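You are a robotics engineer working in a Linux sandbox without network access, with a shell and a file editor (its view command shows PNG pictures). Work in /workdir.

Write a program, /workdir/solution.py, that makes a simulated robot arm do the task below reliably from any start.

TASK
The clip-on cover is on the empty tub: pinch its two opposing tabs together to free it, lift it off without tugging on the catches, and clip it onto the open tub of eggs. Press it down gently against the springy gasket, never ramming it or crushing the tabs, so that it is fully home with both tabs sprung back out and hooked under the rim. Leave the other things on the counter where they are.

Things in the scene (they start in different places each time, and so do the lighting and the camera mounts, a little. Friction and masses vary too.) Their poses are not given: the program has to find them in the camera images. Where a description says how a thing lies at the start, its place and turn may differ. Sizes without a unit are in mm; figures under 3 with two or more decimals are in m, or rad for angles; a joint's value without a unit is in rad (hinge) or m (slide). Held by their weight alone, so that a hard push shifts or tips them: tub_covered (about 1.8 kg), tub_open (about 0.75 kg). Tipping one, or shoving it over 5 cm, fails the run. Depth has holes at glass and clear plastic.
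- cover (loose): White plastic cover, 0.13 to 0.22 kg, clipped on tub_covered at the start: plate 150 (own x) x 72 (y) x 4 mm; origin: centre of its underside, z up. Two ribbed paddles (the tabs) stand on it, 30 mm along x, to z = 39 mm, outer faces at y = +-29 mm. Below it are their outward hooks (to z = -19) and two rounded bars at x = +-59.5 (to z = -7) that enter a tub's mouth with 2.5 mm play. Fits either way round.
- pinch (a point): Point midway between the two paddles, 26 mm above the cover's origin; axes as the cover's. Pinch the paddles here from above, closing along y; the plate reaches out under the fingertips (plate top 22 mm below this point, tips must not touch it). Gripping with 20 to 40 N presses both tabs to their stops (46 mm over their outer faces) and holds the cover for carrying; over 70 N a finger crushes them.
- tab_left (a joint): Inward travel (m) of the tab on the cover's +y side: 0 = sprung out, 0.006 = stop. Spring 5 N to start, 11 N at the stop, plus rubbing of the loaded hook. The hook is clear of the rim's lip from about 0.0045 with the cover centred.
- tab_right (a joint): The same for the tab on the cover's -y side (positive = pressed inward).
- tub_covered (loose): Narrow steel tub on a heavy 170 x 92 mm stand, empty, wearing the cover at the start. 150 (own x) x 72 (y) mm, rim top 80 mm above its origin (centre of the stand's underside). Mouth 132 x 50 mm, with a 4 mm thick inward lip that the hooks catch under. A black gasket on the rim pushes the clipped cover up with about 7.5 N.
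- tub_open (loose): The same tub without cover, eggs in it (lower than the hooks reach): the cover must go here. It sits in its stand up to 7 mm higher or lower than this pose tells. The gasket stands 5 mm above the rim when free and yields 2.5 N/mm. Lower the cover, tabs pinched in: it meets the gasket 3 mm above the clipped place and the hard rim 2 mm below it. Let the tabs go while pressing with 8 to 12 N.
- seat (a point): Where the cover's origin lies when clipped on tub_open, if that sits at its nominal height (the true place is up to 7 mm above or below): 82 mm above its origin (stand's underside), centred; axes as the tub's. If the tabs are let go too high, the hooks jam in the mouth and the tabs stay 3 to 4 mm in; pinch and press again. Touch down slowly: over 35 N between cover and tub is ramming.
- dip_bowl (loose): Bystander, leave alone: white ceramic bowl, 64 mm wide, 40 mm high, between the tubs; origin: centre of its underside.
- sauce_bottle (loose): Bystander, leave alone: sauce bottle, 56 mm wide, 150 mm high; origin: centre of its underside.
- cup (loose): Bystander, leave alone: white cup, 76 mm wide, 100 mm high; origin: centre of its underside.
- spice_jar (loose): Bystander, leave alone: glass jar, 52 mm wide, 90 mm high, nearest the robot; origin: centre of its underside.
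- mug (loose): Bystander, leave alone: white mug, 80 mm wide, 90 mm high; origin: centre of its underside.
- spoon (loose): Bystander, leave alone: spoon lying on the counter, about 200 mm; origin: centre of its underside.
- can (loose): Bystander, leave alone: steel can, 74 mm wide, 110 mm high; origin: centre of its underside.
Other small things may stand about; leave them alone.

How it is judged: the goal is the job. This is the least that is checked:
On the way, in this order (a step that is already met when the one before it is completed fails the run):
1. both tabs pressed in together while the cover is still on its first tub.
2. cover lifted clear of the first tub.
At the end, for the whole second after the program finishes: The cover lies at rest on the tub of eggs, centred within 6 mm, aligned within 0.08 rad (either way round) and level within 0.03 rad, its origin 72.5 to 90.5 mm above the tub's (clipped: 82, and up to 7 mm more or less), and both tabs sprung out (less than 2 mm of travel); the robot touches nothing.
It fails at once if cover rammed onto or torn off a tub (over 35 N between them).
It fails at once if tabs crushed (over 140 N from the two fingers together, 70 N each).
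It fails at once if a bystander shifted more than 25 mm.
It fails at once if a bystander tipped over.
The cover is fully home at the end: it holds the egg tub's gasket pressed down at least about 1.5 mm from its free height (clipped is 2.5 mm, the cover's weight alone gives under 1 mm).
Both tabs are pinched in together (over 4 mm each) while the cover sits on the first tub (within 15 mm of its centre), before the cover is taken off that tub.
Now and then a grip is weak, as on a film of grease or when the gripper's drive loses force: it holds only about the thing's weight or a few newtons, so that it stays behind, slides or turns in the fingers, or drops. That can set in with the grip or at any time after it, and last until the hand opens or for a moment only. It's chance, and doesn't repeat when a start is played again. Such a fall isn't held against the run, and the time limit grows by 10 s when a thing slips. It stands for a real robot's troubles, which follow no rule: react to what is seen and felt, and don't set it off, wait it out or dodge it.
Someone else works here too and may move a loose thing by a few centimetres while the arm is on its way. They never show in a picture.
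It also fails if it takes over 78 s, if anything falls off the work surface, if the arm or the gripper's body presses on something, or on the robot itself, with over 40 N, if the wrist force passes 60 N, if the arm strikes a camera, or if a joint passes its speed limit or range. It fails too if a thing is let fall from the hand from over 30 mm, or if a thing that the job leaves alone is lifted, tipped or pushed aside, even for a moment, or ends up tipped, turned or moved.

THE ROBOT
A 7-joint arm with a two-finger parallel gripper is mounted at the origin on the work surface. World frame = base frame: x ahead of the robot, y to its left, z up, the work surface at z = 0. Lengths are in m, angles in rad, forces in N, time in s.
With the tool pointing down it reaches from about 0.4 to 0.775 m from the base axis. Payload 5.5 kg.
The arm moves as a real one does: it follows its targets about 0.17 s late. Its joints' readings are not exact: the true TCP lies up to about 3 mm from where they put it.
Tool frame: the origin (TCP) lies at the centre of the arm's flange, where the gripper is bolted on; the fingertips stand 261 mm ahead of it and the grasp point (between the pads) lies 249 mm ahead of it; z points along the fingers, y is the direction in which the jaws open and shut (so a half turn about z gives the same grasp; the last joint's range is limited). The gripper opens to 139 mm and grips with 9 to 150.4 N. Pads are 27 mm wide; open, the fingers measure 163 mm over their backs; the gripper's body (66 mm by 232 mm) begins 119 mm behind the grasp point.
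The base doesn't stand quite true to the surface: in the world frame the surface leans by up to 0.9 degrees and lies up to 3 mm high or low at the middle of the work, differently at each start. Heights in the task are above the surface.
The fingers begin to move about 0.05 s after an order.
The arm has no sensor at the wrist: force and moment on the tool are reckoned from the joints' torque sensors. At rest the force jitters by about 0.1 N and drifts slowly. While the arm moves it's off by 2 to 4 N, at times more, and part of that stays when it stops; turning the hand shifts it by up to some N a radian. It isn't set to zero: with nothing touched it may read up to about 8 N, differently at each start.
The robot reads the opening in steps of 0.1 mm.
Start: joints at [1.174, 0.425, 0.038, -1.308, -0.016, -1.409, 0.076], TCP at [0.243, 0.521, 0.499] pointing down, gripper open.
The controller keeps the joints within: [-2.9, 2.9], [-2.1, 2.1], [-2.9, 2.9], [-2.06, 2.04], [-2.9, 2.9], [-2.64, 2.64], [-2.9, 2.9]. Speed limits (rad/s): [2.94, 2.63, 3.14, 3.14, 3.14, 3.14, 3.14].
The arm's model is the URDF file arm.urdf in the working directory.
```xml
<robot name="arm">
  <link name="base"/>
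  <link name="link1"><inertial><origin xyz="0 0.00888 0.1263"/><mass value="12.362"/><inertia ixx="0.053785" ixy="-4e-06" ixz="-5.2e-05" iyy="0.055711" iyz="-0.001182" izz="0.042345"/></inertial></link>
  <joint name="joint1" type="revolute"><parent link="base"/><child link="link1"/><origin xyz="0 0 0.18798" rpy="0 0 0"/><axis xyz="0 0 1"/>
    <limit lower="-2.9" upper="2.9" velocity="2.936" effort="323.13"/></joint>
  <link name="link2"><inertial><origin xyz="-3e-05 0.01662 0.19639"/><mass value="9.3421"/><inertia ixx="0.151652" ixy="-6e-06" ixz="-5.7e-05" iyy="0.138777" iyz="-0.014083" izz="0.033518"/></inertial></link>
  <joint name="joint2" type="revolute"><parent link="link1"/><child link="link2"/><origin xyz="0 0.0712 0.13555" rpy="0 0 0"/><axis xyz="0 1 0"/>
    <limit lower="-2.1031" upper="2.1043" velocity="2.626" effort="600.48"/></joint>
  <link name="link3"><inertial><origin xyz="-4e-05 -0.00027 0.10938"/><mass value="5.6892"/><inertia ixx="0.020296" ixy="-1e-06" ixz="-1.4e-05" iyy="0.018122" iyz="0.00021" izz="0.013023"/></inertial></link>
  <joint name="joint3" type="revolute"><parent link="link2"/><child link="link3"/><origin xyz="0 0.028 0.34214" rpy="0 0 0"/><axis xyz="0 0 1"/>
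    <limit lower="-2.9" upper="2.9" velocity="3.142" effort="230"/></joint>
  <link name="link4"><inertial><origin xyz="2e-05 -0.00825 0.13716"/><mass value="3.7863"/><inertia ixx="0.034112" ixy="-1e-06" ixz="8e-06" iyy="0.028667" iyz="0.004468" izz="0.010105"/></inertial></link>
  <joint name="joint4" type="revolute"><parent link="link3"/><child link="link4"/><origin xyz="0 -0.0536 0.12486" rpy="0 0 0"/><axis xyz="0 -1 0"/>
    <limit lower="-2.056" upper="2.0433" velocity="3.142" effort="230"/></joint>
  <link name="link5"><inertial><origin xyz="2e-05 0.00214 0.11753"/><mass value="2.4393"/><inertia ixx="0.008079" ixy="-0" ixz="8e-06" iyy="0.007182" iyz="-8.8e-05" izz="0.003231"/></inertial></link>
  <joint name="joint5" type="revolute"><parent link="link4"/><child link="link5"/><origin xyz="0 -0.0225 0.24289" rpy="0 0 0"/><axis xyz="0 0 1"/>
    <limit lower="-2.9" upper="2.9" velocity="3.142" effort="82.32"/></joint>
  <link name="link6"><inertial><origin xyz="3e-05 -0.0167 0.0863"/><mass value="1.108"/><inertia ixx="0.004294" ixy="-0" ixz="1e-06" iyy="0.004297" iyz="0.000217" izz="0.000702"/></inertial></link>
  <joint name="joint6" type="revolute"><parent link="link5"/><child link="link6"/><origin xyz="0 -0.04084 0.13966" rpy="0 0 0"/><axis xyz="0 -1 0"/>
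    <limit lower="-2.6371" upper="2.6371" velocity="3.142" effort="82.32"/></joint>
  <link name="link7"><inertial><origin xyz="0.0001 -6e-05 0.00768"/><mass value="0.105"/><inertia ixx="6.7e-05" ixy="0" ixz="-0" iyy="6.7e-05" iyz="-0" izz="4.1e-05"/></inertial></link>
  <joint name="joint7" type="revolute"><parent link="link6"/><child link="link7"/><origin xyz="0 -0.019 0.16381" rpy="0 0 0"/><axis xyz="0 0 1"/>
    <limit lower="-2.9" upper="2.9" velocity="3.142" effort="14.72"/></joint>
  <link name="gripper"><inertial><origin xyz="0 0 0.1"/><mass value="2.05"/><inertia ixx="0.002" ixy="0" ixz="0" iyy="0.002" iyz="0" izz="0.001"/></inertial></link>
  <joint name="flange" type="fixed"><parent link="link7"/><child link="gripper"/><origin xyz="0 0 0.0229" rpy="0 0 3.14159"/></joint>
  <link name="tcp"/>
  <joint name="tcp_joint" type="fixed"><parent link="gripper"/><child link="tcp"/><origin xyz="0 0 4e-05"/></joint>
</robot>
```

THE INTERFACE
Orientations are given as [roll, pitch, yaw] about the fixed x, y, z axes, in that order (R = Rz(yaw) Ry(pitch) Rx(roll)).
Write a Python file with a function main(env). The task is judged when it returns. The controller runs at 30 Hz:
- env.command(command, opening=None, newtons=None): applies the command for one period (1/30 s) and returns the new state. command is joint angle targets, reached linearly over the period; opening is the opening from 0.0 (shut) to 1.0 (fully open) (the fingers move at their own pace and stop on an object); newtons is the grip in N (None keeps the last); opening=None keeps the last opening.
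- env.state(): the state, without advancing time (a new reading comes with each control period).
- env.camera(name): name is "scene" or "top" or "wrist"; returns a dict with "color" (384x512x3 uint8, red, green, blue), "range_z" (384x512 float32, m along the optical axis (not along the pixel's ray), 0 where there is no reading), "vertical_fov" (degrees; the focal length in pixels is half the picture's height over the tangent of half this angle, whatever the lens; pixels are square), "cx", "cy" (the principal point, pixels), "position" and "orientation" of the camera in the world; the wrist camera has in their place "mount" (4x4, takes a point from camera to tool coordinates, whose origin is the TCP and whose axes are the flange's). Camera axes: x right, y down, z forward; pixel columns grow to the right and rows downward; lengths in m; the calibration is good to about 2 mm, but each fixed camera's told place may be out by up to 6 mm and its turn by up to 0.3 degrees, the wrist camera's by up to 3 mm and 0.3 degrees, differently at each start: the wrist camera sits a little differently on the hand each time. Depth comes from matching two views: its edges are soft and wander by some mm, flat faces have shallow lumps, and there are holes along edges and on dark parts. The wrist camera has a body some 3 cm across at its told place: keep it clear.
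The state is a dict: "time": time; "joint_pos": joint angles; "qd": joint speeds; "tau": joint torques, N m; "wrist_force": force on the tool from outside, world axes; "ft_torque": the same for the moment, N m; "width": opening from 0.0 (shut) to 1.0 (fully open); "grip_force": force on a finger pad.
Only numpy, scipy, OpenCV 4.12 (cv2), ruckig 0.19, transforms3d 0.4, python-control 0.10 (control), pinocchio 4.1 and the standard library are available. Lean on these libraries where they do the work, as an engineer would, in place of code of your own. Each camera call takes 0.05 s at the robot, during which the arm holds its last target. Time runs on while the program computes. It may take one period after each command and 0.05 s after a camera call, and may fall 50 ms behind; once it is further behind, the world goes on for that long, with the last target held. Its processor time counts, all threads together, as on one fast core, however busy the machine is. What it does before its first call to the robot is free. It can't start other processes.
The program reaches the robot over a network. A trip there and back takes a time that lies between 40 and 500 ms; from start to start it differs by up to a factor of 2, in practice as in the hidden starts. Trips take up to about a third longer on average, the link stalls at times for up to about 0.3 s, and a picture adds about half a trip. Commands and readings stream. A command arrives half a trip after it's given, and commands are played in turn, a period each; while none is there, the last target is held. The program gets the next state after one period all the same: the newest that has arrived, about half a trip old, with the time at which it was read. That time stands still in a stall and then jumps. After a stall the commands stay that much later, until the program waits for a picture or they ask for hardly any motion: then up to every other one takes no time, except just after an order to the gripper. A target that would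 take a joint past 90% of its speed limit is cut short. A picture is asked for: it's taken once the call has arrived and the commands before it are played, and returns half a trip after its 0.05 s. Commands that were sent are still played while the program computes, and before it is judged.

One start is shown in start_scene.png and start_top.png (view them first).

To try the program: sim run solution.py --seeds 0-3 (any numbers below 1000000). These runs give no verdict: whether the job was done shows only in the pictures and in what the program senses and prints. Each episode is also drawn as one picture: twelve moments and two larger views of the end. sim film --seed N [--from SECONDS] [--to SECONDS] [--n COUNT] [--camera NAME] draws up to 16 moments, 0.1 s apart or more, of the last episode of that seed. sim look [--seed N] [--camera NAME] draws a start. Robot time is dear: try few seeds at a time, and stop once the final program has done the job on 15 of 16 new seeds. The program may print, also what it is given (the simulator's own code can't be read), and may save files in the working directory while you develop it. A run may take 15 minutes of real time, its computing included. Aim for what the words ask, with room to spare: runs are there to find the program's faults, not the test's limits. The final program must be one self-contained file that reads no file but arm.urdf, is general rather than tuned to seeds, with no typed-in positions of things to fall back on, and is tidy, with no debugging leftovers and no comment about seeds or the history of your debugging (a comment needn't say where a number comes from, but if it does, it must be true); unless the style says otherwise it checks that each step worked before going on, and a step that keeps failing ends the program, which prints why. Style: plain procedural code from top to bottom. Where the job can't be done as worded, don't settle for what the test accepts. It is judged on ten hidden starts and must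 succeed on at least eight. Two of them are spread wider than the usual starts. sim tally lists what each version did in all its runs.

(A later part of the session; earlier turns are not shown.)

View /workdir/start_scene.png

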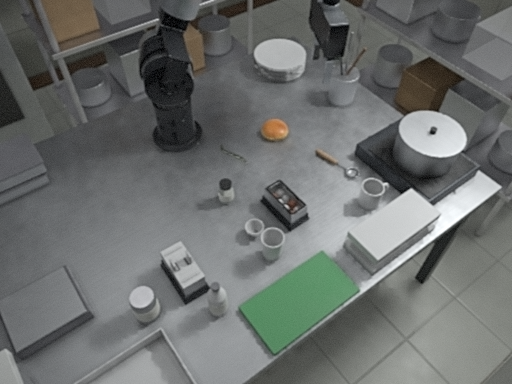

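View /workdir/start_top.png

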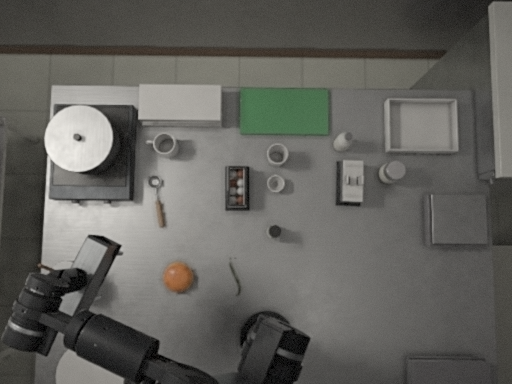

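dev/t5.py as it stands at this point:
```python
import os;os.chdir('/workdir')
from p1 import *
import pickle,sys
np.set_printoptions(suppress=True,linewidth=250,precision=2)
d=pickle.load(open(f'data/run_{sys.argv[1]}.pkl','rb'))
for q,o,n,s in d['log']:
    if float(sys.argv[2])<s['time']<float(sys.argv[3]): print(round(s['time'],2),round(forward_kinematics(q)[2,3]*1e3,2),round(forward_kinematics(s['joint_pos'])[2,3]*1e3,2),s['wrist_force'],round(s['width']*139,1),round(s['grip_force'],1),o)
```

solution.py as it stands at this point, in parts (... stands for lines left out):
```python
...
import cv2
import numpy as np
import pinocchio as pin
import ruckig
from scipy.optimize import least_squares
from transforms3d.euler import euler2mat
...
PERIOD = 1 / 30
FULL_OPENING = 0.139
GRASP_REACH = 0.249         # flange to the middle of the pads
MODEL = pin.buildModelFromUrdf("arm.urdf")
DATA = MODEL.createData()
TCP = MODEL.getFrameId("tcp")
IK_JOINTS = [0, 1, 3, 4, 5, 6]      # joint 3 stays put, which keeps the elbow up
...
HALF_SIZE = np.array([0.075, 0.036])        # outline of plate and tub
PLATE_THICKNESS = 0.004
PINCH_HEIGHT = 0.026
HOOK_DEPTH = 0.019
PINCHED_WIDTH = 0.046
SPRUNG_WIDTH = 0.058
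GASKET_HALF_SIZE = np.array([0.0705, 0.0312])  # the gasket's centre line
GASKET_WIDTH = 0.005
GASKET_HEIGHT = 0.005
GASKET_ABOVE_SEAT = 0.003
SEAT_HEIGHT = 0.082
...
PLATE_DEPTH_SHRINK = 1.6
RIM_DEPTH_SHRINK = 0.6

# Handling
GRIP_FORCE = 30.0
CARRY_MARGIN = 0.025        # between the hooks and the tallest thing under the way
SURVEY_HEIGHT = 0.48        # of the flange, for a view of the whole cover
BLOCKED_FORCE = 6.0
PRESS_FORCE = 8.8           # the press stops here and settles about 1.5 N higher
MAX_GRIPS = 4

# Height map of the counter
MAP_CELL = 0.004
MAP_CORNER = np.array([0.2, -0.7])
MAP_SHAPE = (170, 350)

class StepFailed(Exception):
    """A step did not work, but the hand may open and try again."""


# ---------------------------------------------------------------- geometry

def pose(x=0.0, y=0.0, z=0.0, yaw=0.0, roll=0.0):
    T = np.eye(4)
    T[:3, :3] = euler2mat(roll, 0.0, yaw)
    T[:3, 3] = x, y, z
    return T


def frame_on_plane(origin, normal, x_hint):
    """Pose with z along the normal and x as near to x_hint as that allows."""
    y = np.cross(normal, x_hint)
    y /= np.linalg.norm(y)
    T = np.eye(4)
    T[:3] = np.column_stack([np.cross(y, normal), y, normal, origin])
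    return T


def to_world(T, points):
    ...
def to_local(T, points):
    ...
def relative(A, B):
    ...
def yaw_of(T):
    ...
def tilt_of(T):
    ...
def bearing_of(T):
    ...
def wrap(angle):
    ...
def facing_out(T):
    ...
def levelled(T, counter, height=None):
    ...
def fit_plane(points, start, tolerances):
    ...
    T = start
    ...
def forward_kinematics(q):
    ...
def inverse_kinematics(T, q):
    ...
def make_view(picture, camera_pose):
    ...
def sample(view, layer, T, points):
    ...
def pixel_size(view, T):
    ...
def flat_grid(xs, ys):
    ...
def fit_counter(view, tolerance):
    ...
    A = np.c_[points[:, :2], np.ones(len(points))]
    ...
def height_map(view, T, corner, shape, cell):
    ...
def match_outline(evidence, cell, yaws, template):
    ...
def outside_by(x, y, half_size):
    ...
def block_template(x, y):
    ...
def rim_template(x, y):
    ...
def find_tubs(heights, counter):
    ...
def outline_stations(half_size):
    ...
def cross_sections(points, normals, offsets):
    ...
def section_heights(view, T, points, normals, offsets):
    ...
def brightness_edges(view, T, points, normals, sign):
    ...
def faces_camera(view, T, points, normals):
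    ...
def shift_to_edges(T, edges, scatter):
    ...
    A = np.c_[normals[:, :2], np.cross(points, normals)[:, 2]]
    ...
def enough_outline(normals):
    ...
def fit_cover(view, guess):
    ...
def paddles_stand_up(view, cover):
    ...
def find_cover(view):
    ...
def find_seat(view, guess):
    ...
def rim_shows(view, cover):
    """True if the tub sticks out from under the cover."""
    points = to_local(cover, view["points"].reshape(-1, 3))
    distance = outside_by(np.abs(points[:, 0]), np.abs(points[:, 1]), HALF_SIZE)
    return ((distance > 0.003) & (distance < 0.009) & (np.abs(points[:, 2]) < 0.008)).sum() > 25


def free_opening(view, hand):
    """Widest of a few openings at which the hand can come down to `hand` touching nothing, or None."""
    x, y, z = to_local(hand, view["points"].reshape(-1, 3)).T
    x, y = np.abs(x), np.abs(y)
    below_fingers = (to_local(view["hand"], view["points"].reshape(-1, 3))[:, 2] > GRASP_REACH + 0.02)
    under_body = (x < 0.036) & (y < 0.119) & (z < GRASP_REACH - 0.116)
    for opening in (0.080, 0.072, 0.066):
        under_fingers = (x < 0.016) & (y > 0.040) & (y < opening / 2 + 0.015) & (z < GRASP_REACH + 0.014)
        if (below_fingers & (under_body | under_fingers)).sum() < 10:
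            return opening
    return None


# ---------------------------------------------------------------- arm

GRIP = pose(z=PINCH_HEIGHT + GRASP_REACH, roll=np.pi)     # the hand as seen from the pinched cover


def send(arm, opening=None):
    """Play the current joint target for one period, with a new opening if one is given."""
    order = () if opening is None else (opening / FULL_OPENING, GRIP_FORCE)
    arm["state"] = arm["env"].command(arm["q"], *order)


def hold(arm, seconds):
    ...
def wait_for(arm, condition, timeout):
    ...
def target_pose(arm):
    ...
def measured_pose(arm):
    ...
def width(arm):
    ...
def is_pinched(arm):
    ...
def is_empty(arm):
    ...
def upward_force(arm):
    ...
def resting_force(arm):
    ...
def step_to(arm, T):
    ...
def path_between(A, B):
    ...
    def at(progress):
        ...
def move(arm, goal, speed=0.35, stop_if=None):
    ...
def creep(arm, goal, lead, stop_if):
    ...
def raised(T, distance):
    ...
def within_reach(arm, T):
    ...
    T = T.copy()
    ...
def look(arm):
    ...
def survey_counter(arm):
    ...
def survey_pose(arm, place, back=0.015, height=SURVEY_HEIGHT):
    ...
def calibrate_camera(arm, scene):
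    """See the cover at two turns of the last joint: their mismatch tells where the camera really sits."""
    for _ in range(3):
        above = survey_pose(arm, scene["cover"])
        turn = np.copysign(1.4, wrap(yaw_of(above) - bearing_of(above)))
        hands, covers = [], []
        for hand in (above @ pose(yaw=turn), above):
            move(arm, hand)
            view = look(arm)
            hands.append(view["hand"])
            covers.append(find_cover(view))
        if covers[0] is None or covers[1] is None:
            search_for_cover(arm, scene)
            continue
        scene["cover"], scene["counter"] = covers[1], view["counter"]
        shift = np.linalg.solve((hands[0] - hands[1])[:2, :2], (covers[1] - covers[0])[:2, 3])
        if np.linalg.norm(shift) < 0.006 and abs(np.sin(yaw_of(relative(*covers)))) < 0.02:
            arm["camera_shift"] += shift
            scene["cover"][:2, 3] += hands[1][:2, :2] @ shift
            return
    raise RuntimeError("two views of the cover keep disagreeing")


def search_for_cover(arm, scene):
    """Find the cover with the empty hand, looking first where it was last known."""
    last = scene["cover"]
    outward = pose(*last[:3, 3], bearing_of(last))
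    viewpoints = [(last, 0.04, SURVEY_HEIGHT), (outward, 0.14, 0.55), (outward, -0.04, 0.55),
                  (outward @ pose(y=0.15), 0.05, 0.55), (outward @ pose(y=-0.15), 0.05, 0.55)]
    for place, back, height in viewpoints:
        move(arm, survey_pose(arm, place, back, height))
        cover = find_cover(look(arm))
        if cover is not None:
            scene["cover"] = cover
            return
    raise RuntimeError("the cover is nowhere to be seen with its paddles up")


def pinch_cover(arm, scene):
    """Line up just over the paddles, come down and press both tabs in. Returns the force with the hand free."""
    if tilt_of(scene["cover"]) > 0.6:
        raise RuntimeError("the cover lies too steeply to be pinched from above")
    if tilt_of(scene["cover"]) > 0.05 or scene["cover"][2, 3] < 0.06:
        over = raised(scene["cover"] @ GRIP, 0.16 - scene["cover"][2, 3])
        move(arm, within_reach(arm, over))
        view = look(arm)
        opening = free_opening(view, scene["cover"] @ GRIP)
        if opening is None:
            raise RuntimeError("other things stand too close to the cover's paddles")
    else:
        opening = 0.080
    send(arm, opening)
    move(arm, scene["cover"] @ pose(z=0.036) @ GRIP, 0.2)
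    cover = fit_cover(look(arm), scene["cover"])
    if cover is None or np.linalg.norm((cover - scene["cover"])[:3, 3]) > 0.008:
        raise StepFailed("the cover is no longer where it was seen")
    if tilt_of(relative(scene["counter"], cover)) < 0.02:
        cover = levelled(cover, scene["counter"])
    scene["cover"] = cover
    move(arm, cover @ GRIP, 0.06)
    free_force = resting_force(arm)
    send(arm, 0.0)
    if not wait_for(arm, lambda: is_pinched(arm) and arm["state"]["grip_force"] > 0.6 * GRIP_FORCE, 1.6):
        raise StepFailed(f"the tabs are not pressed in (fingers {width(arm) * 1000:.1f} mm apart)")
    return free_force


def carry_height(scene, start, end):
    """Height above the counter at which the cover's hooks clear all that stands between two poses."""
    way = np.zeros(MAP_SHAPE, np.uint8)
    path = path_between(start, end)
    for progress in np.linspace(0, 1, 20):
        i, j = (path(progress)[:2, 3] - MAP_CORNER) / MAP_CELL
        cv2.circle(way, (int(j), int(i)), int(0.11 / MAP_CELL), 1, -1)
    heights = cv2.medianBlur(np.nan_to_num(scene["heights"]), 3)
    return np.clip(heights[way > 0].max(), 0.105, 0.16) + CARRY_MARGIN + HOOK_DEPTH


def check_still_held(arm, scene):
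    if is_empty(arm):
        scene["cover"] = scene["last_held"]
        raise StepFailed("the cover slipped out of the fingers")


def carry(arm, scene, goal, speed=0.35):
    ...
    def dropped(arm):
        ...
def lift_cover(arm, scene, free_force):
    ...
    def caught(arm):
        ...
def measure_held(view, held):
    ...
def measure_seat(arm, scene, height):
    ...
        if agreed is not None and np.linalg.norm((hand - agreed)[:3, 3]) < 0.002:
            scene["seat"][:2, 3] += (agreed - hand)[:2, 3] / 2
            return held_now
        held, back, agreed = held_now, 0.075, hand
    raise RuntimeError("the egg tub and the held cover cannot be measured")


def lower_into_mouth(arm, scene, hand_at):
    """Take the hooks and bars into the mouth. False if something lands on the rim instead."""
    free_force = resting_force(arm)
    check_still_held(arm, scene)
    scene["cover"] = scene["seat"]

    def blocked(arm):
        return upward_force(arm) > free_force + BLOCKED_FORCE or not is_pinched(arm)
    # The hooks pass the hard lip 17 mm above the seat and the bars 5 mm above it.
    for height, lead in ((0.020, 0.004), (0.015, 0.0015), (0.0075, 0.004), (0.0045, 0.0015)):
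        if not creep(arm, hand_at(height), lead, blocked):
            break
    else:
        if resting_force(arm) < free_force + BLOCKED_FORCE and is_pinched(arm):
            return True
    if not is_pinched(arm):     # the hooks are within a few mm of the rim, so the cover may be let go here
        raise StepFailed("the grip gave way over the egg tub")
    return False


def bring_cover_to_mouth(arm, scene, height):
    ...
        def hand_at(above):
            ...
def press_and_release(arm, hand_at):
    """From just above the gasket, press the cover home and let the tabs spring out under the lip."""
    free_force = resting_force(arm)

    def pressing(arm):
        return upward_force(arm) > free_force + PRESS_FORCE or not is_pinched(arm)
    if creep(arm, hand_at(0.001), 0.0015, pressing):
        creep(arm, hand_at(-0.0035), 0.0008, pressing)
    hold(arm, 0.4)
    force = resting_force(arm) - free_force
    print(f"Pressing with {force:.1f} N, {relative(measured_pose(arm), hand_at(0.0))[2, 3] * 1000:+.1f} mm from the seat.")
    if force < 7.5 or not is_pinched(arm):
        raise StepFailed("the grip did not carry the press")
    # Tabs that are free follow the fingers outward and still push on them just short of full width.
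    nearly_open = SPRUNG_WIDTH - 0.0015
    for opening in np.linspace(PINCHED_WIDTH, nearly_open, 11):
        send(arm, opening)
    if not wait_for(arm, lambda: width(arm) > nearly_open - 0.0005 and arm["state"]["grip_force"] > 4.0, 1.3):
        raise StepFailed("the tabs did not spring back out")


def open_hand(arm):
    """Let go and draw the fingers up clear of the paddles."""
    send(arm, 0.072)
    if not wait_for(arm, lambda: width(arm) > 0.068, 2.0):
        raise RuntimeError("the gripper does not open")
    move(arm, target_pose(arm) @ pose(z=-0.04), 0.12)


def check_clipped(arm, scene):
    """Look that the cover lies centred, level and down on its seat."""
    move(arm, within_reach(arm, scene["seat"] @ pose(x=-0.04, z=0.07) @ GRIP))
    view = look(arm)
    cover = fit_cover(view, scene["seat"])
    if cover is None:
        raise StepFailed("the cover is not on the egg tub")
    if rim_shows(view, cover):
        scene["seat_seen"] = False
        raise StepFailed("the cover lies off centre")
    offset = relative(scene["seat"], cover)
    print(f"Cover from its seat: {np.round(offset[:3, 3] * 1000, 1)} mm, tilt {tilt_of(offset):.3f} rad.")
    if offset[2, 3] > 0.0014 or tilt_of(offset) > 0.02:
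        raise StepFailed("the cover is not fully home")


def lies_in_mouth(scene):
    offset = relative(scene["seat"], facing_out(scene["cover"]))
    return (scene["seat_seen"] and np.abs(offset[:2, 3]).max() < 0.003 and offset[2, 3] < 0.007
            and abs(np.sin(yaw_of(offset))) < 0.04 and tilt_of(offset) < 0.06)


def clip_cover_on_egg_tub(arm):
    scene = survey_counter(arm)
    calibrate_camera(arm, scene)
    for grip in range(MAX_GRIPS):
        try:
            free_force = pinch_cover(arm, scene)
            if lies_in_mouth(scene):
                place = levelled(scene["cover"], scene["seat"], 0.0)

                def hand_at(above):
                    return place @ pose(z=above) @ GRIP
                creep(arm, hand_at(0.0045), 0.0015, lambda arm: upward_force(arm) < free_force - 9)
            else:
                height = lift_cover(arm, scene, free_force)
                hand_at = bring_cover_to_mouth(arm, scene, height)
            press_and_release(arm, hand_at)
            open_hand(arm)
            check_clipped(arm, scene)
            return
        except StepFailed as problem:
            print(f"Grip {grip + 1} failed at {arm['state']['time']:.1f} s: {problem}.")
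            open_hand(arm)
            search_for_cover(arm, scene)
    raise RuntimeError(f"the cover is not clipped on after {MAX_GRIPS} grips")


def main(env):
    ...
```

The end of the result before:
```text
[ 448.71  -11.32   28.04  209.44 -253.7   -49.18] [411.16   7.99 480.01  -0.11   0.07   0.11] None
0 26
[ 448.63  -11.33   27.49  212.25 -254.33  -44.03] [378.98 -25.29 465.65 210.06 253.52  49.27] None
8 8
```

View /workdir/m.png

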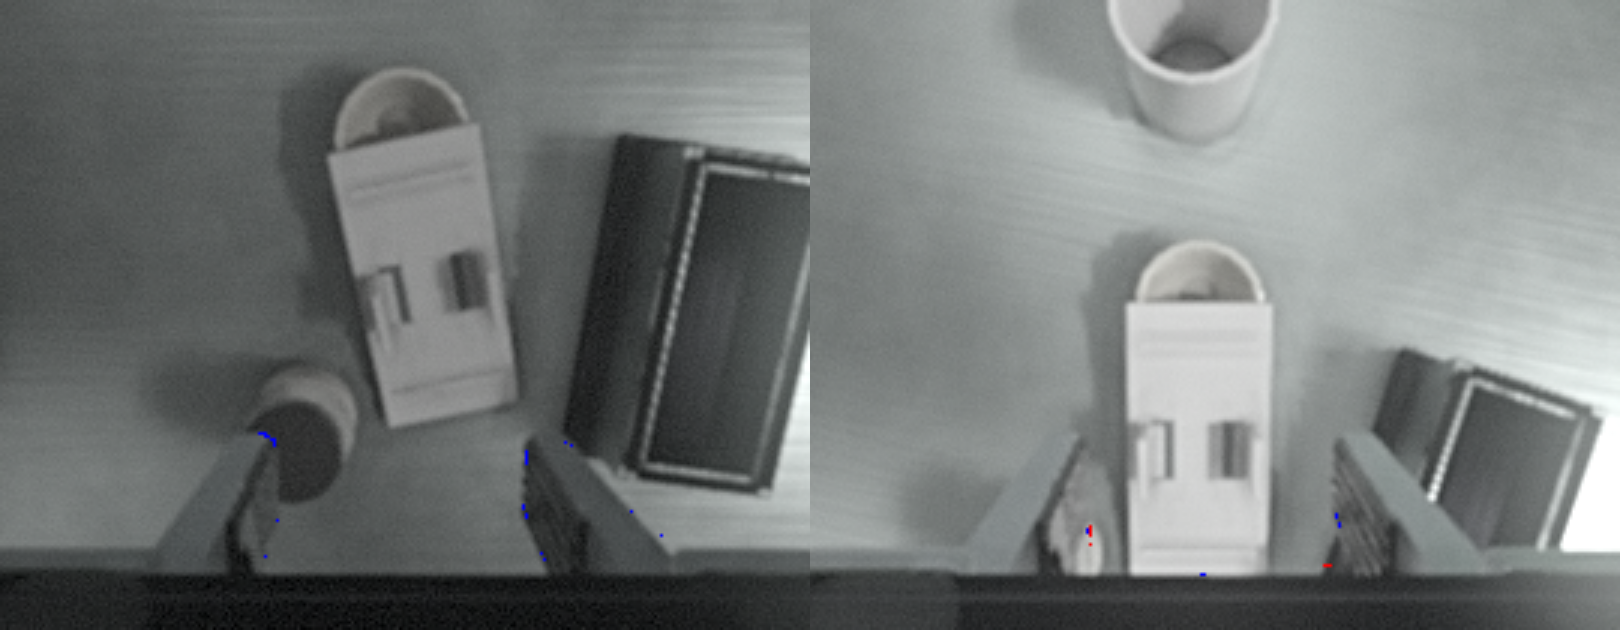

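```bash
cd /workdir; python3 - <<'E'
s=open('solution.py').read()
def rep(a,b,n=1):
    global s
    assert s.count(a)>=1,a
    s=s.replace(a,b)
def between(a,b,new):
    global s
    i=s.index(a);j=s.index(b,i);s=s[:i]+new+s[j:]

between("def free_opening","# ---------------------------------------------------------------- arm",'''def free_opening(view, hand):
    """Widest of a few openings at which the hand can come down to `hand` touching nothing, or None."""
    own_hand = to_local(view["hand"], view["points"])[..., 2] < GRASP_REACH + 0.02
    others = view["points"][cv2.dilate(own_hand.astype(np.uint8), np.ones((11, 11))) == 0]
    x, y, z = to_local(hand, others).T
    x, y = np.abs(x), np.abs(y)
    under_body = (x < 0.036) & (y < 0.119) & (z < GRASP_REACH - 0.116)
    for opening in (0.080, 0.072, 0.066):
        under_fingers = (x < 0.016) & (y > 0.040) & (y < opening / 2 + 0.014) & (z < GRASP_REACH + 0.014)
        if (under_body | under_fingers).sum() < 15:
            return opening
    return None


''')
rep('''GRIP = pose(z=PINCH_HEIGHT + GRASP_REACH, roll=np.pi)     # the hand as seen from the pinched cover


''','')
rep('''def pose(x=0.0, y=0.0, z=0.0, yaw=0.0, roll=0.0):''','''def pose(x=0.0, y=0.0, z=0.0, yaw=0.0, pitch=0.0, roll=0.0):''')
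rep("euler2mat(roll, 0.0, yaw)","euler2mat(roll, pitch, yaw)")
rep('''def frame_on_plane''','''def grip_pose(lean=0.0):
    """The hand as seen from the pinched cover, leaning about the line along which the fingers close."""
    return pose(z=PINCH_HEIGHT, pitch=lean) @ pose(z=GRASP_REACH, roll=np.pi)


def frame_on_plane''')
rep('''        scene["cover"], scene["counter"] = covers[1], view["counter"]
''','''        scene.update(cover=covers[1], view=view, counter=view["counter"])
''')
rep('''        cover = find_cover(look(arm))
        if cover is not None:
            scene["cover"] = cover
            return
''','''        send(arm, FULL_OPENING)
        view = look(arm)
        cover = find_cover(view)
        if cover is not None:
            scene.update(cover=cover, view=view)
            return
''')
between("def pinch_cover","def carry_height",'''def drawn_back(hand, least=0.0):
    """The hand pulled back along its fingers until they clear the things on the counter."""
    return hand @ pose(z=-max(least, (CLEAR_HEIGHT - to_world(hand, np.array([0, 0, GRASP_REACH]))[2]) / -hand[2, 2]))


def choose_grip(arm, scene):
    """The least-leaning grip that is within reach and has room for the hand, and the opening to use."""
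    for lean in (0.0, 0.15, -0.15, 0.3, -0.3, 0.45, -0.45):
        hand = scene["cover"] @ grip_pose(lean)
        if hand[2, 2] > -0.8 or any(inverse_kinematics(T, arm["q"]) is None
                                    for T in (raised(hand, -0.01), drawn_back(hand))):
            continue
        opening = free_opening(scene["view"], hand)
        if opening is not None:
            return grip_pose(lean), opening
    raise RuntimeError("the hand cannot get at the cover's paddles")


def pinch_cover(arm, scene):
    """Line up just over the paddles, come down and press both tabs in. Returns the force with the hand free."""
    scene["grip"], opening = choose_grip(arm, scene)
    hand = scene["cover"] @ scene["grip"]
    send(arm, opening)
    move(arm, drawn_back(hand, 0.038))
    move(arm, hand @ pose(z=-0.038), 0.2)
    cover = fit_cover(look(arm), scene["cover"])
    if cover is None or np.linalg.norm((cover - scene["cover"])[:3, 3]) > 0.008:
        raise StepFailed("the cover is no longer where it was seen")
    if tilt_of(relative(scene["counter"], cover)) < 0.02:
        cover = levelled(cover, scene["counter"])
    scene["cover"] = cover
    move(arm, cover @ scene["grip"], 0.06)
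    free_force = resting_force(arm)
    send(arm, 0.0)
    if not wait_for(arm, lambda: is_pinched(arm) and arm["state"]["grip_force"] > 0.6 * GRIP_FORCE, 1.6):
        raise StepFailed(f"the tabs are not pressed in (fingers {width(arm) * 1000:.1f} mm apart)")
    return free_force


''')
between("def check_still_held","def lower_into_mouth",'''def check_still_held(arm):
    if is_empty(arm):
        raise StepFailed("the cover slipped out of the fingers")


def carry(arm, scene, goal, speed=0.35):
    """Move with the cover in hand, noting where it was last felt."""
    def dropped(arm):
        if not is_empty(arm):
            scene["cover"] = measured_pose(arm) @ np.linalg.inv(scene["grip"])
        return is_empty(arm)
    move(arm, goal, speed, dropped)
    check_still_held(arm)


def measure_grip(view, grip):
    """The hand as seen from the held cover, which may have slid or swung away from `grip`, or None."""
    for swing in (0.0, 0.3, -0.3):
        cover = fit_cover(view, view["hand"] @ relative(grip, grip_pose(swing)) @ np.linalg.inv(grip_pose()))
        if cover is not None:
            return relative(cover, view["hand"])
    return None


def has_slipped(arm, scene, grip):
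    change = scene["grip"] @ np.linalg.inv(grip)
    return not is_pinched(arm) or abs(change[2, 3]) > 0.003 or tilt_of(change) > 0.08


def lift_cover(arm, scene, free_force):
    """Ease the hooks past the lip, see that the grip holds, and raise the cover to the height returned."""
    start, gripped = scene["cover"], target_pose(arm)

    def caught(arm):
        return upward_force(arm) < free_force - CAUGHT_FORCE or not is_pinched(arm)
    if not creep(arm, raised(gripped, 0.005), 0.0015, caught):
        move(arm, gripped, 0.05)
        grip = measure_grip(look(arm), scene["grip"])
        if grip is not None and is_pinched(arm):    # a pinched cover is centred, so any offset is the camera's
            arm["camera_shift"][1] -= np.linalg.inv(grip)[1, 3]
        raise StepFailed("a hook caught or the grip gave way on lifting")
    carry(arm, scene, raised(gripped, 0.014), 0.05)
    grip = measure_grip(look(arm), scene["grip"])
    check_still_held(arm)
    if grip is None or has_slipped(arm, scene, grip):
        creep(arm, raised(gripped, 0.003), 0.002, lambda arm: upward_force(arm) > free_force + 3)
        raise StepFailed("the cover slides in the fingers")
    height = carry_height(scene, start, scene["seat"] @ pose(x=-0.1))
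    droop = HALF_SIZE[0] * np.sin(tilt_of(start))
    rise = height + droop - to_local(scene["counter"], start[:3, 3])[2]
    carry(arm, scene, within_reach(arm, raised(gripped, max(rise, 0.025))))
    return height


def measure_seat(arm, scene, height):
    """Look past the held cover at the egg tub until two views agree. Returns the grip as it was seen."""
    back, earlier = 0.1, None
    for _ in range(6):
        viewpoint = levelled(scene["seat"] @ pose(x=-back), scene["counter"], height) @ scene["grip"]
        carry(arm, scene, within_reach(arm, viewpoint))
        view = look(arm)
        check_still_held(arm)
        seat, grip = find_seat(view, scene["seat"]), measure_grip(view, scene["grip"])
        if seat is None:
            back, height, earlier = 0.15, height + 0.04, None
            continue
        scene.update(seat=seat, seat_seen=True)
        if grip is None:
            continue
        if has_slipped(arm, scene, grip):
            return grip
        hand = seat @ grip
        if earlier is not None and np.linalg.norm((hand - earlier)[:3, 3]) < 0.003:
            scene["seat"][:2, 3] += (earlier @ np.linalg.inv(grip) - seat)[:2, 3] / 2
            return grip
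        back, earlier = 0.075, hand
    raise RuntimeError("the egg tub and the held cover cannot be measured")


''')
open('solution.py','w').write(s)
E
grep -n "GRIP\b" solution.py
```

```text
836:    move(arm, within_reach(arm, scene["seat"] @ pose(x=-0.04, z=0.07) @ GRIP))
866:                    return place @ pose(z=above) @ GRIP
```

```bash
cd /workdir; python3 - <<'E'
s=open('solution.py').read()
def rep(a,b,n=1):
    global s
    assert s.count(a)>=1,a
    s=s.replace(a,b)
def between(a,b,new):
    global s
    i=s.index(a);j=s.index(b,i);s=s[:i]+new+s[j:]
rep('''        hand = seat @ grip
        if earlier is not None and np.linalg.norm((hand - earlier)[:3, 3]) < 0.003:
            scene["seat"][:2, 3] += (earlier @ np.linalg.inv(grip) - seat)[:2, 3] / 2
            return grip
        back, earlier = 0.075, hand
''','''        if earlier is not None:
            mismatch = (earlier @ np.linalg.inv(grip) - seat)[:3, 3]
            if np.linalg.norm(mismatch) < 0.002:
                scene["seat"][:2, 3] += mismatch[:2] / 2
                return grip
        back, earlier = 0.075, seat @ grip
''')
between("def lower_into_mouth","    # Tabs that are free",'''def hand_over(seat, grip, height):
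    """Hand pose that holds the cover at a height above its seat."""
    return seat @ pose(z=height) @ grip


def lower_into_mouth(arm, seat, grip):
    """Take the hooks and bars into the mouth. False if something lands on the rim instead."""
    free_force = resting_force(arm)

    def blocked(arm):
        return upward_force(arm) > free_force + BLOCKED_FORCE or not is_pinched(arm)
    # The hooks pass the hard lip 17 mm above the seat and the bars 5 mm above it.
    stages = ((0.020, 0.004), (0.015, 0.0015), (0.0075, 0.004), (ABOVE_GASKET, 0.0015))
    entered = all(creep(arm, hand_over(seat, grip, height), lead, blocked) for height, lead in stages)
    entered = entered and resting_force(arm) < free_force + BLOCKED_FORCE
    if not is_pinched(arm):
        raise StepFailed("the grip gave way on entering the egg tub")
    return entered


def bring_cover_to_mouth(arm, scene, height):
    """Carry the cover to the egg tub and lower it in, measuring afresh if it does not enter."""
    tried, nudges = None, [0.0012, -0.0012]
    for _ in range(4):
        grip = measure_seat(arm, scene, height)
        aim = scene["seat"]
        if tried is not None and np.linalg.norm((aim - tried)[:2, 3]) < 0.001 and nudges:
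            aim = aim @ pose(y=nudges.pop(0))
        tried = scene["seat"]
        over = hand_over(aim, grip, height - SEAT_HEIGHT)
        carry(arm, scene, over)
        carry(arm, scene, hand_over(aim, grip, 0.026), 0.12)
        scene["cover"] = aim
        if has_slipped(arm, scene, grip):       # the hooks are just over the rim: a safe place to let go
            resting_force(arm)
            raise StepFailed("the grip weakened on the way")
        if lower_into_mouth(arm, aim, grip):
            return aim, grip
        print("The cover met the rim; lifting it to look again.")
        carry(arm, scene, over, 0.12)
    raise RuntimeError("the cover will not enter the egg tub's mouth")


def ease_off_gasket(arm, scene, free_force):
    """Bring a cover that was pinched in the egg tub's mouth to just above the gasket."""
    aim = levelled(scene["cover"], scene["seat"], 0.0)
    if not creep(arm, hand_over(aim, scene["grip"], ABOVE_GASKET), 0.0015,
                 lambda arm: abs(upward_force(arm) - free_force) > CAUGHT_FORCE + 3):
        raise StepFailed("the cover sticks in the egg tub's mouth")
    return aim, scene["grip"]


def press_and_release(arm, seat, grip):
    """From just above the gasket, press the cover home and let the tabs spring out under the lip."""
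    free_force = resting_force(arm)

    def pressing(arm):
        return upward_force(arm) > free_force + PRESS_FORCE or not is_pinched(arm)
    if creep(arm, hand_over(seat, grip, 0.001), 0.0015, pressing):
        creep(arm, hand_over(seat, grip, -0.004), 0.0008, pressing)
    hold(arm, 0.4)
    force = resting_force(arm) - free_force
    print(f"Pressing with {force:.1f} N.")
    if force < 7.5 or not is_pinched(arm):
        raise StepFailed("the grip did not carry the press")
''')
between("def open_hand","def check_clipped",'''def open_hand(arm):
    """Let go and draw the fingers back clear of the paddles."""
    send(arm, SPRUNG_WIDTH + 0.009)
    if not wait_for(arm, lambda: width(arm) > SPRUNG_WIDTH + 0.007, 2.0):
        raise RuntimeError("the gripper does not open")
    move(arm, drawn_back(target_pose(arm), 0.04), 0.15)


''')
rep("z=0.07) @ GRIP","z=0.07) @ grip_pose()")
between("            if lies_in_mouth(scene):\n                place","            open_hand(arm)\n            check",'''            if lies_in_mouth(scene):
                seat, grip = ease_off_gasket(arm, scene, free_force)
            else:
                height = lift_cover(arm, scene, free_force)
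                seat, grip = bring_cover_to_mouth(arm, scene, height)
            press_and_release(arm, seat, grip)
''')
rep("for grip in range(MAX_GRIPS)","for attempt in range(1, MAX_GRIPS + 1)")
rep("Grip {grip + 1} failed","Grip {attempt} failed")
rep("BLOCKED_FORCE = 6.0\n","""CLEAR_HEIGHT = 0.165        # of the pads, when the empty hand moves sideways
ABOVE_GASKET = 0.0045       # of the cover over its seat, where the press begins
BLOCKED_FORCE = 6.0         # push on the way in that means the cover has met the rim
CAUGHT_FORCE = 9.0          # pull on the way out, weight included, that means a hook has caught
""")
rep('''    offset = relative(scene["seat"], facing_out(scene["cover"]))''','''    offset = relative(scene["seat"], scene["cover"])''')
open('solution.py','w').write(s)
E
cd dev; cat > t8.py <<'E'
import os,sys;os.chdir('/workdir');sys.path.insert(0,'/workdir')
from solution import *
import pickle,glob
np.set_printoptions(suppress=True,linewidth=250,precision=2)
for f in sorted(glob.glob('data/run*')):
    c=pickle.load(open(f,'rb'))['pics'][0][1];T=pose(*c['position']);T[:3,:3]=euler2mat(*c['orientation'])
    v=make_view(c,T);C=fit_counter(v,.008);H=height_map(v,C,MAP_CORNER,MAP_SHAPE,MAP_CELL)
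    score,yaw=match_outline(np.nan_to_num(np.clip((H-.03)/.01,-1,1)),MAP_CELL,np.radians(np.arange(-90,90,5)),block_template);o=[]
    for _ in range(6):
        i,j=np.unravel_index(score.argmax(),score.shape);p=MAP_CORNER+MAP_CELL*np.array([i,j])
        if .35<np.hypot(*p)<.82:o.append('%.2f h%.0f r%.2f y%.1f'%(score[i,j],1e3*np.nanmedian(H[max(i-5,0):i+6,max(j-5,0):j+6]),np.hypot(*p),yaw[i,j]))
        cv2.circle(score,(int(j),int(i)),22,-1,-1)
    a,b=find_tubs(H,C);print(f[-9:-4],round(carry_height({'heights':H},a,b@pose(x=-.1)),3),' | '.join(o))
E
python3 t8.py
cat > mk.sh <<'E'
mk(){ (cat ../solution.py rec.py; echo "$2"; cat fault.py) > f_$1.py; }
mk stay "KIND='drop';DUR=60;WHEN=lambda d,far,T,hi:d[2]>.004"
mk drop "KIND='drop';DUR=6;WHEN=lambda d,far,T,hi:far>.10"
mk drop2 "KIND='drop';DUR=6;WHEN=lambda d,far,T,hi:far>.2"
mk weakcarry "KIND='weak';WHEN=lambda d,far,T,hi:far>.10"
mk weakpress "KIND='weak';WHEN=lambda d,far,T,hi:hi and d[2]<.03 and _F.get('press')
_p=press_and_release
def press_and_release(*a): _F['press']=1;return _p(*a)"
(cat ../solution.py rec.py; cat <<'X'
_ms=measure_seat;_n=[]
def measure_seat(arm,scene,h):
    g=_ms(arm,scene,h)
    if not _n: _n.append(1);scene['seat']=scene['seat']@pose(y=.003)
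    return g
_cc=calibrate_camera
def calibrate_camera(arm,scene): _cc(arm,scene);arm['camera_shift'][1]+=.0025
X
) > f_aim.py
cat ../solution.py rec.py > x.py
E
bash mk.sh; cd ..; sim run dev/f_drop.py --seeds 16; sim run dev/f_aim.py --seeds 19;  sim run dev/f_stay.py --seeds 20; sim run dev/f_weakpress.py --seeds 21
```

```text
22807 0.149 0.88 h88 r0.44 y-0.3 | 0.80 h53 r0.68 y0.3 | 0.61 h495 r0.58 y-0.4 | 0.47 h62 r0.76 y0.0
40981 0.149 0.86 h90 r0.46 y-0.2 | 0.78 h57 r0.53 y0.3 | 0.69 h499 r0.57 y-0.4 | 0.46 h60 r0.77 y-1.6 | 0.46 h62 r0.75 y0.0
41372 0.149 0.80 h46 r0.62 y-0.3 | 0.79 h88 r0.65 y-0.3 | 0.62 h507 r0.58 y-0.3 | 0.48 h107 r0.75 y-1.0 | 0.47 h57 r0.79 y-1.6
43386 0.149 0.77 h88 r0.51 y-0.4 | 0.74 h53 r0.54 y-0.3 | 0.65 h500 r0.59 y-0.3 | 0.52 h109 r0.74 y-1.0
48568 0.149 0.87 h84 r0.51 y-0.1 | 0.83 h58 r0.53 y0.0 | 0.65 h495 r0.58 y-0.4 | 0.48 h60 r0.78 y-1.6 | 0.47 h62 r0.74 y0.0
50671 0.152 0.84 h56 r0.49 y-0.3 | 0.71 h90 r0.65 y0.1 | 0.66 h507 r0.57 y-0.3 | 0.48 h104 r0.79 y-1.2 | 0.45 h64 r0.79 y0.0
51231 0.149 0.82 h87 r0.56 y-0.4 | 0.75 h41 r0.59 y-0.3 | 0.63 h506 r0.57 y-0.4 | 0.47 h63 r0.79 y-1.6 | 0.45 h57 r0.75 y0.0
54469 0.149 0.87 h56 r0.52 y-0.3 | 0.76 h86 r0.60 y-0.2 | 0.63 h502 r0.59 y-0.4 | 0.46 h68 r0.80 y0.0
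59225 0.149 0.92 h54 r0.43 y0.0 | 0.75 h90 r0.69 y-0.3 | 0.62 h502 r0.58 y-0.4 | 0.48 h62 r0.80 y-1.6 | 0.45 h59 r0.75 y0.0
59309 0.149 0.85 h86 r0.55 y0.3 | 0.76 h45 r0.58 y-0.1 | 0.62 h497 r0.57 y-0.4 | 0.47 h60 r0.76 y0.0 | 0.47 h65 r0.79 y0.0
64242 0.149 0.87 h80 r0.48 y-0.1 | 0.72 h58 r0.66 y-0.2 | 0.65 h496 r0.57 y-0.3 | 0.49 h57 r0.78 y-1.6 | 0.47 h103 r0.77 y-1.4
64318 0.149 0.82 h85 r0.60 y-0.3 | 0.78 h59 r0.54 y0.3 | 0.68 h490 r0.57 y-0.3 | 0.48 h112 r0.69 y-0.9 | 0.47 h61 r0.79 y-1.6
67338 0.149 0.78 h53 r0.67 y0.3 | 0.76 h88 r0.64 y0.3 | 0.66 h505 r0.58 y-0.4 | 0.48 h58 r0.80 y-1.6
71599 0.149 0.85 h52 r0.62 y-0.1 | 0.74 h86 r0.62 y0.4 | 0.66 h497 r0.58 y-0.3 | 0.49 h62 r0.79 y0.0 | 0.46 h58 r0.74 y0.0
75117 0.149 0.88 h87 r0.54 y-0.4 | 0.84 h54 r0.55 y-0.2 | 0.64 h498 r0.58 y-0.4 | 0.45 h108 r0.71 y-1.6 | 0.45 h61 r0.77 y0.0
82273 0.149 0.85 h93 r0.57 y-0.3 | 0.72 h51 r0.68 y-0.3 | 0.65 h496 r0.57 y-0.4 | 0.48 h63 r0.75 y0.0 | 0.47 h60 r0.79 y0.0
82464 0.149 0.80 h55 r0.69 y0.3 | 0.75 h83 r0.62 y0.3 | 0.67 h506 r0.58 y-0.4 | 0.48 h98 r0.76 y-1.6
89531 0.149 0.83 h50 r0.55 y-0.4 | 0.79 h88 r0.54 y-0.2 | 0.61 h497 r0.59 y-0.4 | 0.49 h107 r0.68 y-1.6
seed 16: ran (51.7 s, 0.11 s of it while the program computed)
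  peaks (forces smoothed over 0.04 s; joint_speed as a share of its limit): {'wrist_N': 13.99, 'joint_speed': 0.5}; upsets: ['tub_open was moved 20 mm at 1.7 s']
  printed:
    FAULT drop 15.4917 [ 0.45243517 -0.03558619  0.43000721]
    Grip 1 failed at 16.7 s: the cover slipped out of the fingers.
    Pressing with 9.9 N.
    Cover from its seat: [-0.5 -0.  -0.4] mm, tilt 0.001 rad.
    The cover is clipped on the egg tub.
    tag 40981
seed 16 drawn, picture: /workdir/pics/film_28_16.png
1 run
seed 19: ran (40.89 s, 0.33 s of it while the program computed)
  peaks (forces smoothed over 0.04 s; joint_speed as a share of its limit): {'wrist_N': 26.5, 'joint_speed': 0.5}
  printed:
    The cover met the rim; lifting it to look again.
    Pressing with 10.3 N.
    Cover from its seat: [-0.4 -0.  -0.5] mm, tilt 0.001 rad.
    The cover is clipped on the egg tub.
    tag 56879
seed 19 drawn, picture: /workdir/pics/film_29_19.png
1 run
seed 20: ran (45.23 s, 0.16 s of it while the program computed)
  peaks (forces smoothed over 0.04 s; joint_speed as a share of its limit): {'wrist_N': 9.23, 'joint_speed': 0.5}; upsets: ['tub_open was moved 26 mm at 1.6 s']
  printed:
    FAULT drop 12.4667 [ 0.50843367 -0.20809936  0.36532686]
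    Grip 1 failed at 14.0 s: a hook caught or the grip gave way on lifting.
    Pressing with 10.6 N.
    Cover from its seat: [-0.8  0.4 -0.4] mm, tilt 0.002 rad.
    The cover is clipped on the egg tub.
    tag 33534
seed 20 drawn, picture: /workdir/pics/film_30_20.png
1 run
seed 21: ran (43.53 s, 0.23 s of it while the program computed)
  peaks (forces smoothed over 0.04 s; joint_speed as a share of its limit): {'wrist_N': 6.55, 'joint_speed': 0.5}
  printed:
    FAULT weak 26.1167 [ 0.50242342 -0.10754049  0.36161937]
    Pressing with 2.0 N.
    Grip 1 failed at 27.1 s: the grip did not carry the press.
    Pressing with 10.7 N.
    Cover from its seat: [-0.7 -0.  -0.4] mm, tilt 0.002 rad.
    The cover is clipped on the egg tub.
    tag 31
seed 21 drawn, picture: /workdir/pics/film_31_21.png
1 run
```

```bash
cd /workdir/dev; python3 - <<'E'
import pickle,numpy as np
d=pickle.load(open('/workdir/data/run_56879.pkl','rb'))
F=np.array([s['wrist_force'] for *_,s in d['log']]);t=np.array([s['time'] for *_,s in d['log']])
i=F[:,2].argmax();print(t[i],F[i]);j=F[:,2].argmin();print(t[j],F[j])
import os;os.system(f"python3 t5.py 56879 {t[i]-1.6} {t[i]+.3}; python3 t5.py 56879 9 13 | awk 'NR%6==0'")
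E
```

View /workdir/pics/film_28_16.png

```text
21.19 379.96 381.2 [-0.2  -1.74  1.18] 45.3 30.0 None
21.22 379.77 380.99 [-0.35 -1.5   0.65] 45.3 30.0 None
21.25 379.58 380.74 [-0.16 -1.18  0.56] 45.3 30.0 None
21.29 379.4 380.47 [-0.2  -1.51  0.43] 45.3 30.0 None
21.32 379.21 380.32 [ 0.16 -1.3   0.39] 45.3 30.0 None
21.36 379.02 380.21 [ 0.31 -1.3   0.65] 45.3 30.0 None
21.39 378.83 380.15 [ 0.18 -1.43  0.8 ] 45.3 30.0 None
21.43 378.65 380.12 [ 0.28 -1.55  0.75] 45.3 30.0 None
21.46 378.62 380.09 [ 0.1  -1.95  0.76] 45.3 30.0 None
21.49 378.59 380.03 [-0.05 -1.82  0.73] 45.3 30.0 None
21.53 378.53 379.92 [ 0.   -1.96  0.85] 45.3 30.0 None
21.57 378.42 379.79 [-0.08 -1.94  0.87] 45.3 30.0 None
21.58 378.29 379.72 [-0.15 -2.02  0.96] 45.3 30.0 None
21.62 378.22 379.55 [-0.59 -2.06  0.84] 45.3 30.0 None
21.66 378.05 379.31 [-0.35 -2.46  0.55] 45.3 30.0 None
21.69 377.86 379.12 [-0.61 -2.5   0.48] 45.3 30.0 None
21.73 377.68 378.95 [-0.17 -2.51  0.11] 45.3 30.0 None
21.76 377.49 378.8 [ 0.09 -2.68  0.31] 45.3 30.0 None
21.79 377.3 378.69 [ 0.05 -2.39  0.12] 45.3 30.0 None
21.82 377.19 378.6 [ 0.37 -2.37 -0.13] 45.3 30.0 None
21.86 377.1 378.52 [ 0.45 -2.43 -0.09] 45.3 30.0 None
21.89 377.02 378.45 [ 0.58 -2.57 -0.07] 45.3 30.0 None
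21.93 376.95 378.38 [ 0.71 -2.84 -0.  ] 45.3 30.0 None
21.96 376.88 378.29 [ 0.76 -3.05 -0.2 ] 45.3 30.0 None
21.99 376.79 378.17 [ 0.79 -3.19 -0.06] 45.3 30.0 None
22.02 376.67 378.04 [ 0.68 -3.22 -0.04] 45.3 30.0 None
22.06 376.54 377.88 [ 0.83 -3.14 -0.15] 45.3 30.0 None
22.1 376.38 377.66 [ 0.89 -3.08 -0.36] 45.3 30.0 None
22.13 376.19 377.49 [ 0.88 -2.91 -0.56] 45.3 30.0 None
22.15 376.0 377.41 [ 0.85 -2.64 -0.7 ] 45.3 30.0 None
22.18 375.91 377.26 [ 1.03 -2.98 -0.89] 45.3 30.0 None
22.23 375.76 377.09 [ 1.28 -2.87 -0.88] 45.3 30.0 None
22.27 375.59 376.95 [ 1.25 -2.99 -0.82] 45.3 30.0 None
22.3 375.45 376.85 [ 1.2  -2.99 -0.61] 45.3 30.0 None
22.32 375.35 376.8 [ 1.12 -2.95 -0.49] 45.3 30.0 None
22.36 375.3 376.66 [ 1.09 -2.97 -0.35] 45.3 30.0 None
22.39 375.16 376.53 [ 1.11 -2.97 -0.27] 45.3 30.0 None
22.4 375.08 376.5 [ 1.06 -3.01 -0.34] 45.3 30.0 None
22.43 374.58 376.4 [ 0.27 -3.42  4.43] 45.3 30.0 None
22.49 374.08 376.32 [-0.97 -3.84  8.35] 45.3 30.0 None
22.52 374.12 376.28 [-1.68 -4.3  10.43] 45.3 30.0 None
22.56 374.33 376.25 [-2.02 -4.7  12.4 ] 45.3 30.1 None
22.58 374.92 376.23 [-2.3  -4.99 13.69] 45.3 30.1 None
22.62 376.06 376.19 [-2.76 -5.24 15.37] 45.3 30.1 None
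22.66 377.94 376.17 [-3.36 -5.47 16.82] 45.3 30.1 None
22.69 380.6 376.13 [-3.79 -5.88 19.35] 45.3 30.1 None
22.73 383.87 376.08 [-4.27 -6.39 22.5 ] 45.3 30.1 None
22.76 387.56 376.02 [-4.92 -6.52 26.05] 45.3 30.1 None
22.79 391.49 375.98 [-5.13 -6.49 27.81] 45.3 30.1 None
22.82 395.49 375.97 [-5.28 -6.36 27.46] 45.3 30.1 None
22.86 399.49 375.97 [-5.29 -6.25 27.54] 45.3 30.1 None
22.9 403.49 375.97 [-4.94 -6.2  26.79] 45.3 30.1 None
22.93 407.49 376.05 [-3.09 -4.51 19.3 ] 45.3 30.1 None
22.96 411.48 376.4 [ 1.39 -1.57  0.35] 45.3 30.0 None
22.99 415.32 377.22 [ 1.09 -2.05 -1.09] 45.3 30.0 None
23.02 418.85 378.74 [ 0.16 -3.59 -2.47] 45.3 30.0 None
23.05 421.86 380.43 [-1.01 -2.5  -3.99] 45.3 30.0 None
9.21 366.49 387.63 [-1.48 -3.07  1.89] 79.9 0.0 None
9.38 355.38 377.54 [-1.1  -4.07  1.74] 79.9 0.0 None
9.59 354.03 364.89 [-0.93 -0.8   4.36] 79.9 0.0 None
9.8 354.03 355.29 [ 0.1  -2.27  2.6 ] 79.9 0.0 None
9.99 354.03 354.17 [ 0.89 -2.79  3.65] 79.9 0.0 None
10.2 354.03 354.08 [ 1.1  -2.68  3.34] 79.9 0.0 None
10.39 354.03 354.06 [ 0.8  -2.93  3.2 ] 63.9 0.0 None
10.62 354.41 354.07 [ 0.51 -0.35  8.12] 45.3 30.0 None
10.82 355.53 354.07 [ 0.4  -0.26  7.91] 45.3 30.0 None
11.01 355.57 354.08 [ 1.74 -0.99  7.72] 45.3 30.0 None
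11.21 356.12 354.81 [3.15 0.74 4.83] 45.3 30.0 None
11.4 356.9 355.47 [2.45 1.01 3.21] 45.3 30.0 None
11.61 357.58 356.22 [1.52 0.81 1.81] 45.3 30.0 None
11.82 358.21 356.94 [2.22 0.31 0.29] 45.3 30.0 None
11.92 358.8 357.3 [2.24 0.17 0.35] 45.3 30.0 None
12.2 359.28 358.3 [2.38 0.08 0.53] 45.3 30.0 None
12.4 366.63 358.65 [2.7  0.25 0.31] 45.3 30.0 None
12.61 368.03 360.29 [ 1.81 -0.94 -1.15] 45.3 30.0 None
12.81 368.03 366.84 [0.55 0.07 0.43] 45.3 30.0 None
22.7917 [-5.13185547 -6.49160132 27.8146622 ]
23.05 [-1.00758679 -2.49756323 -3.99314933]
```

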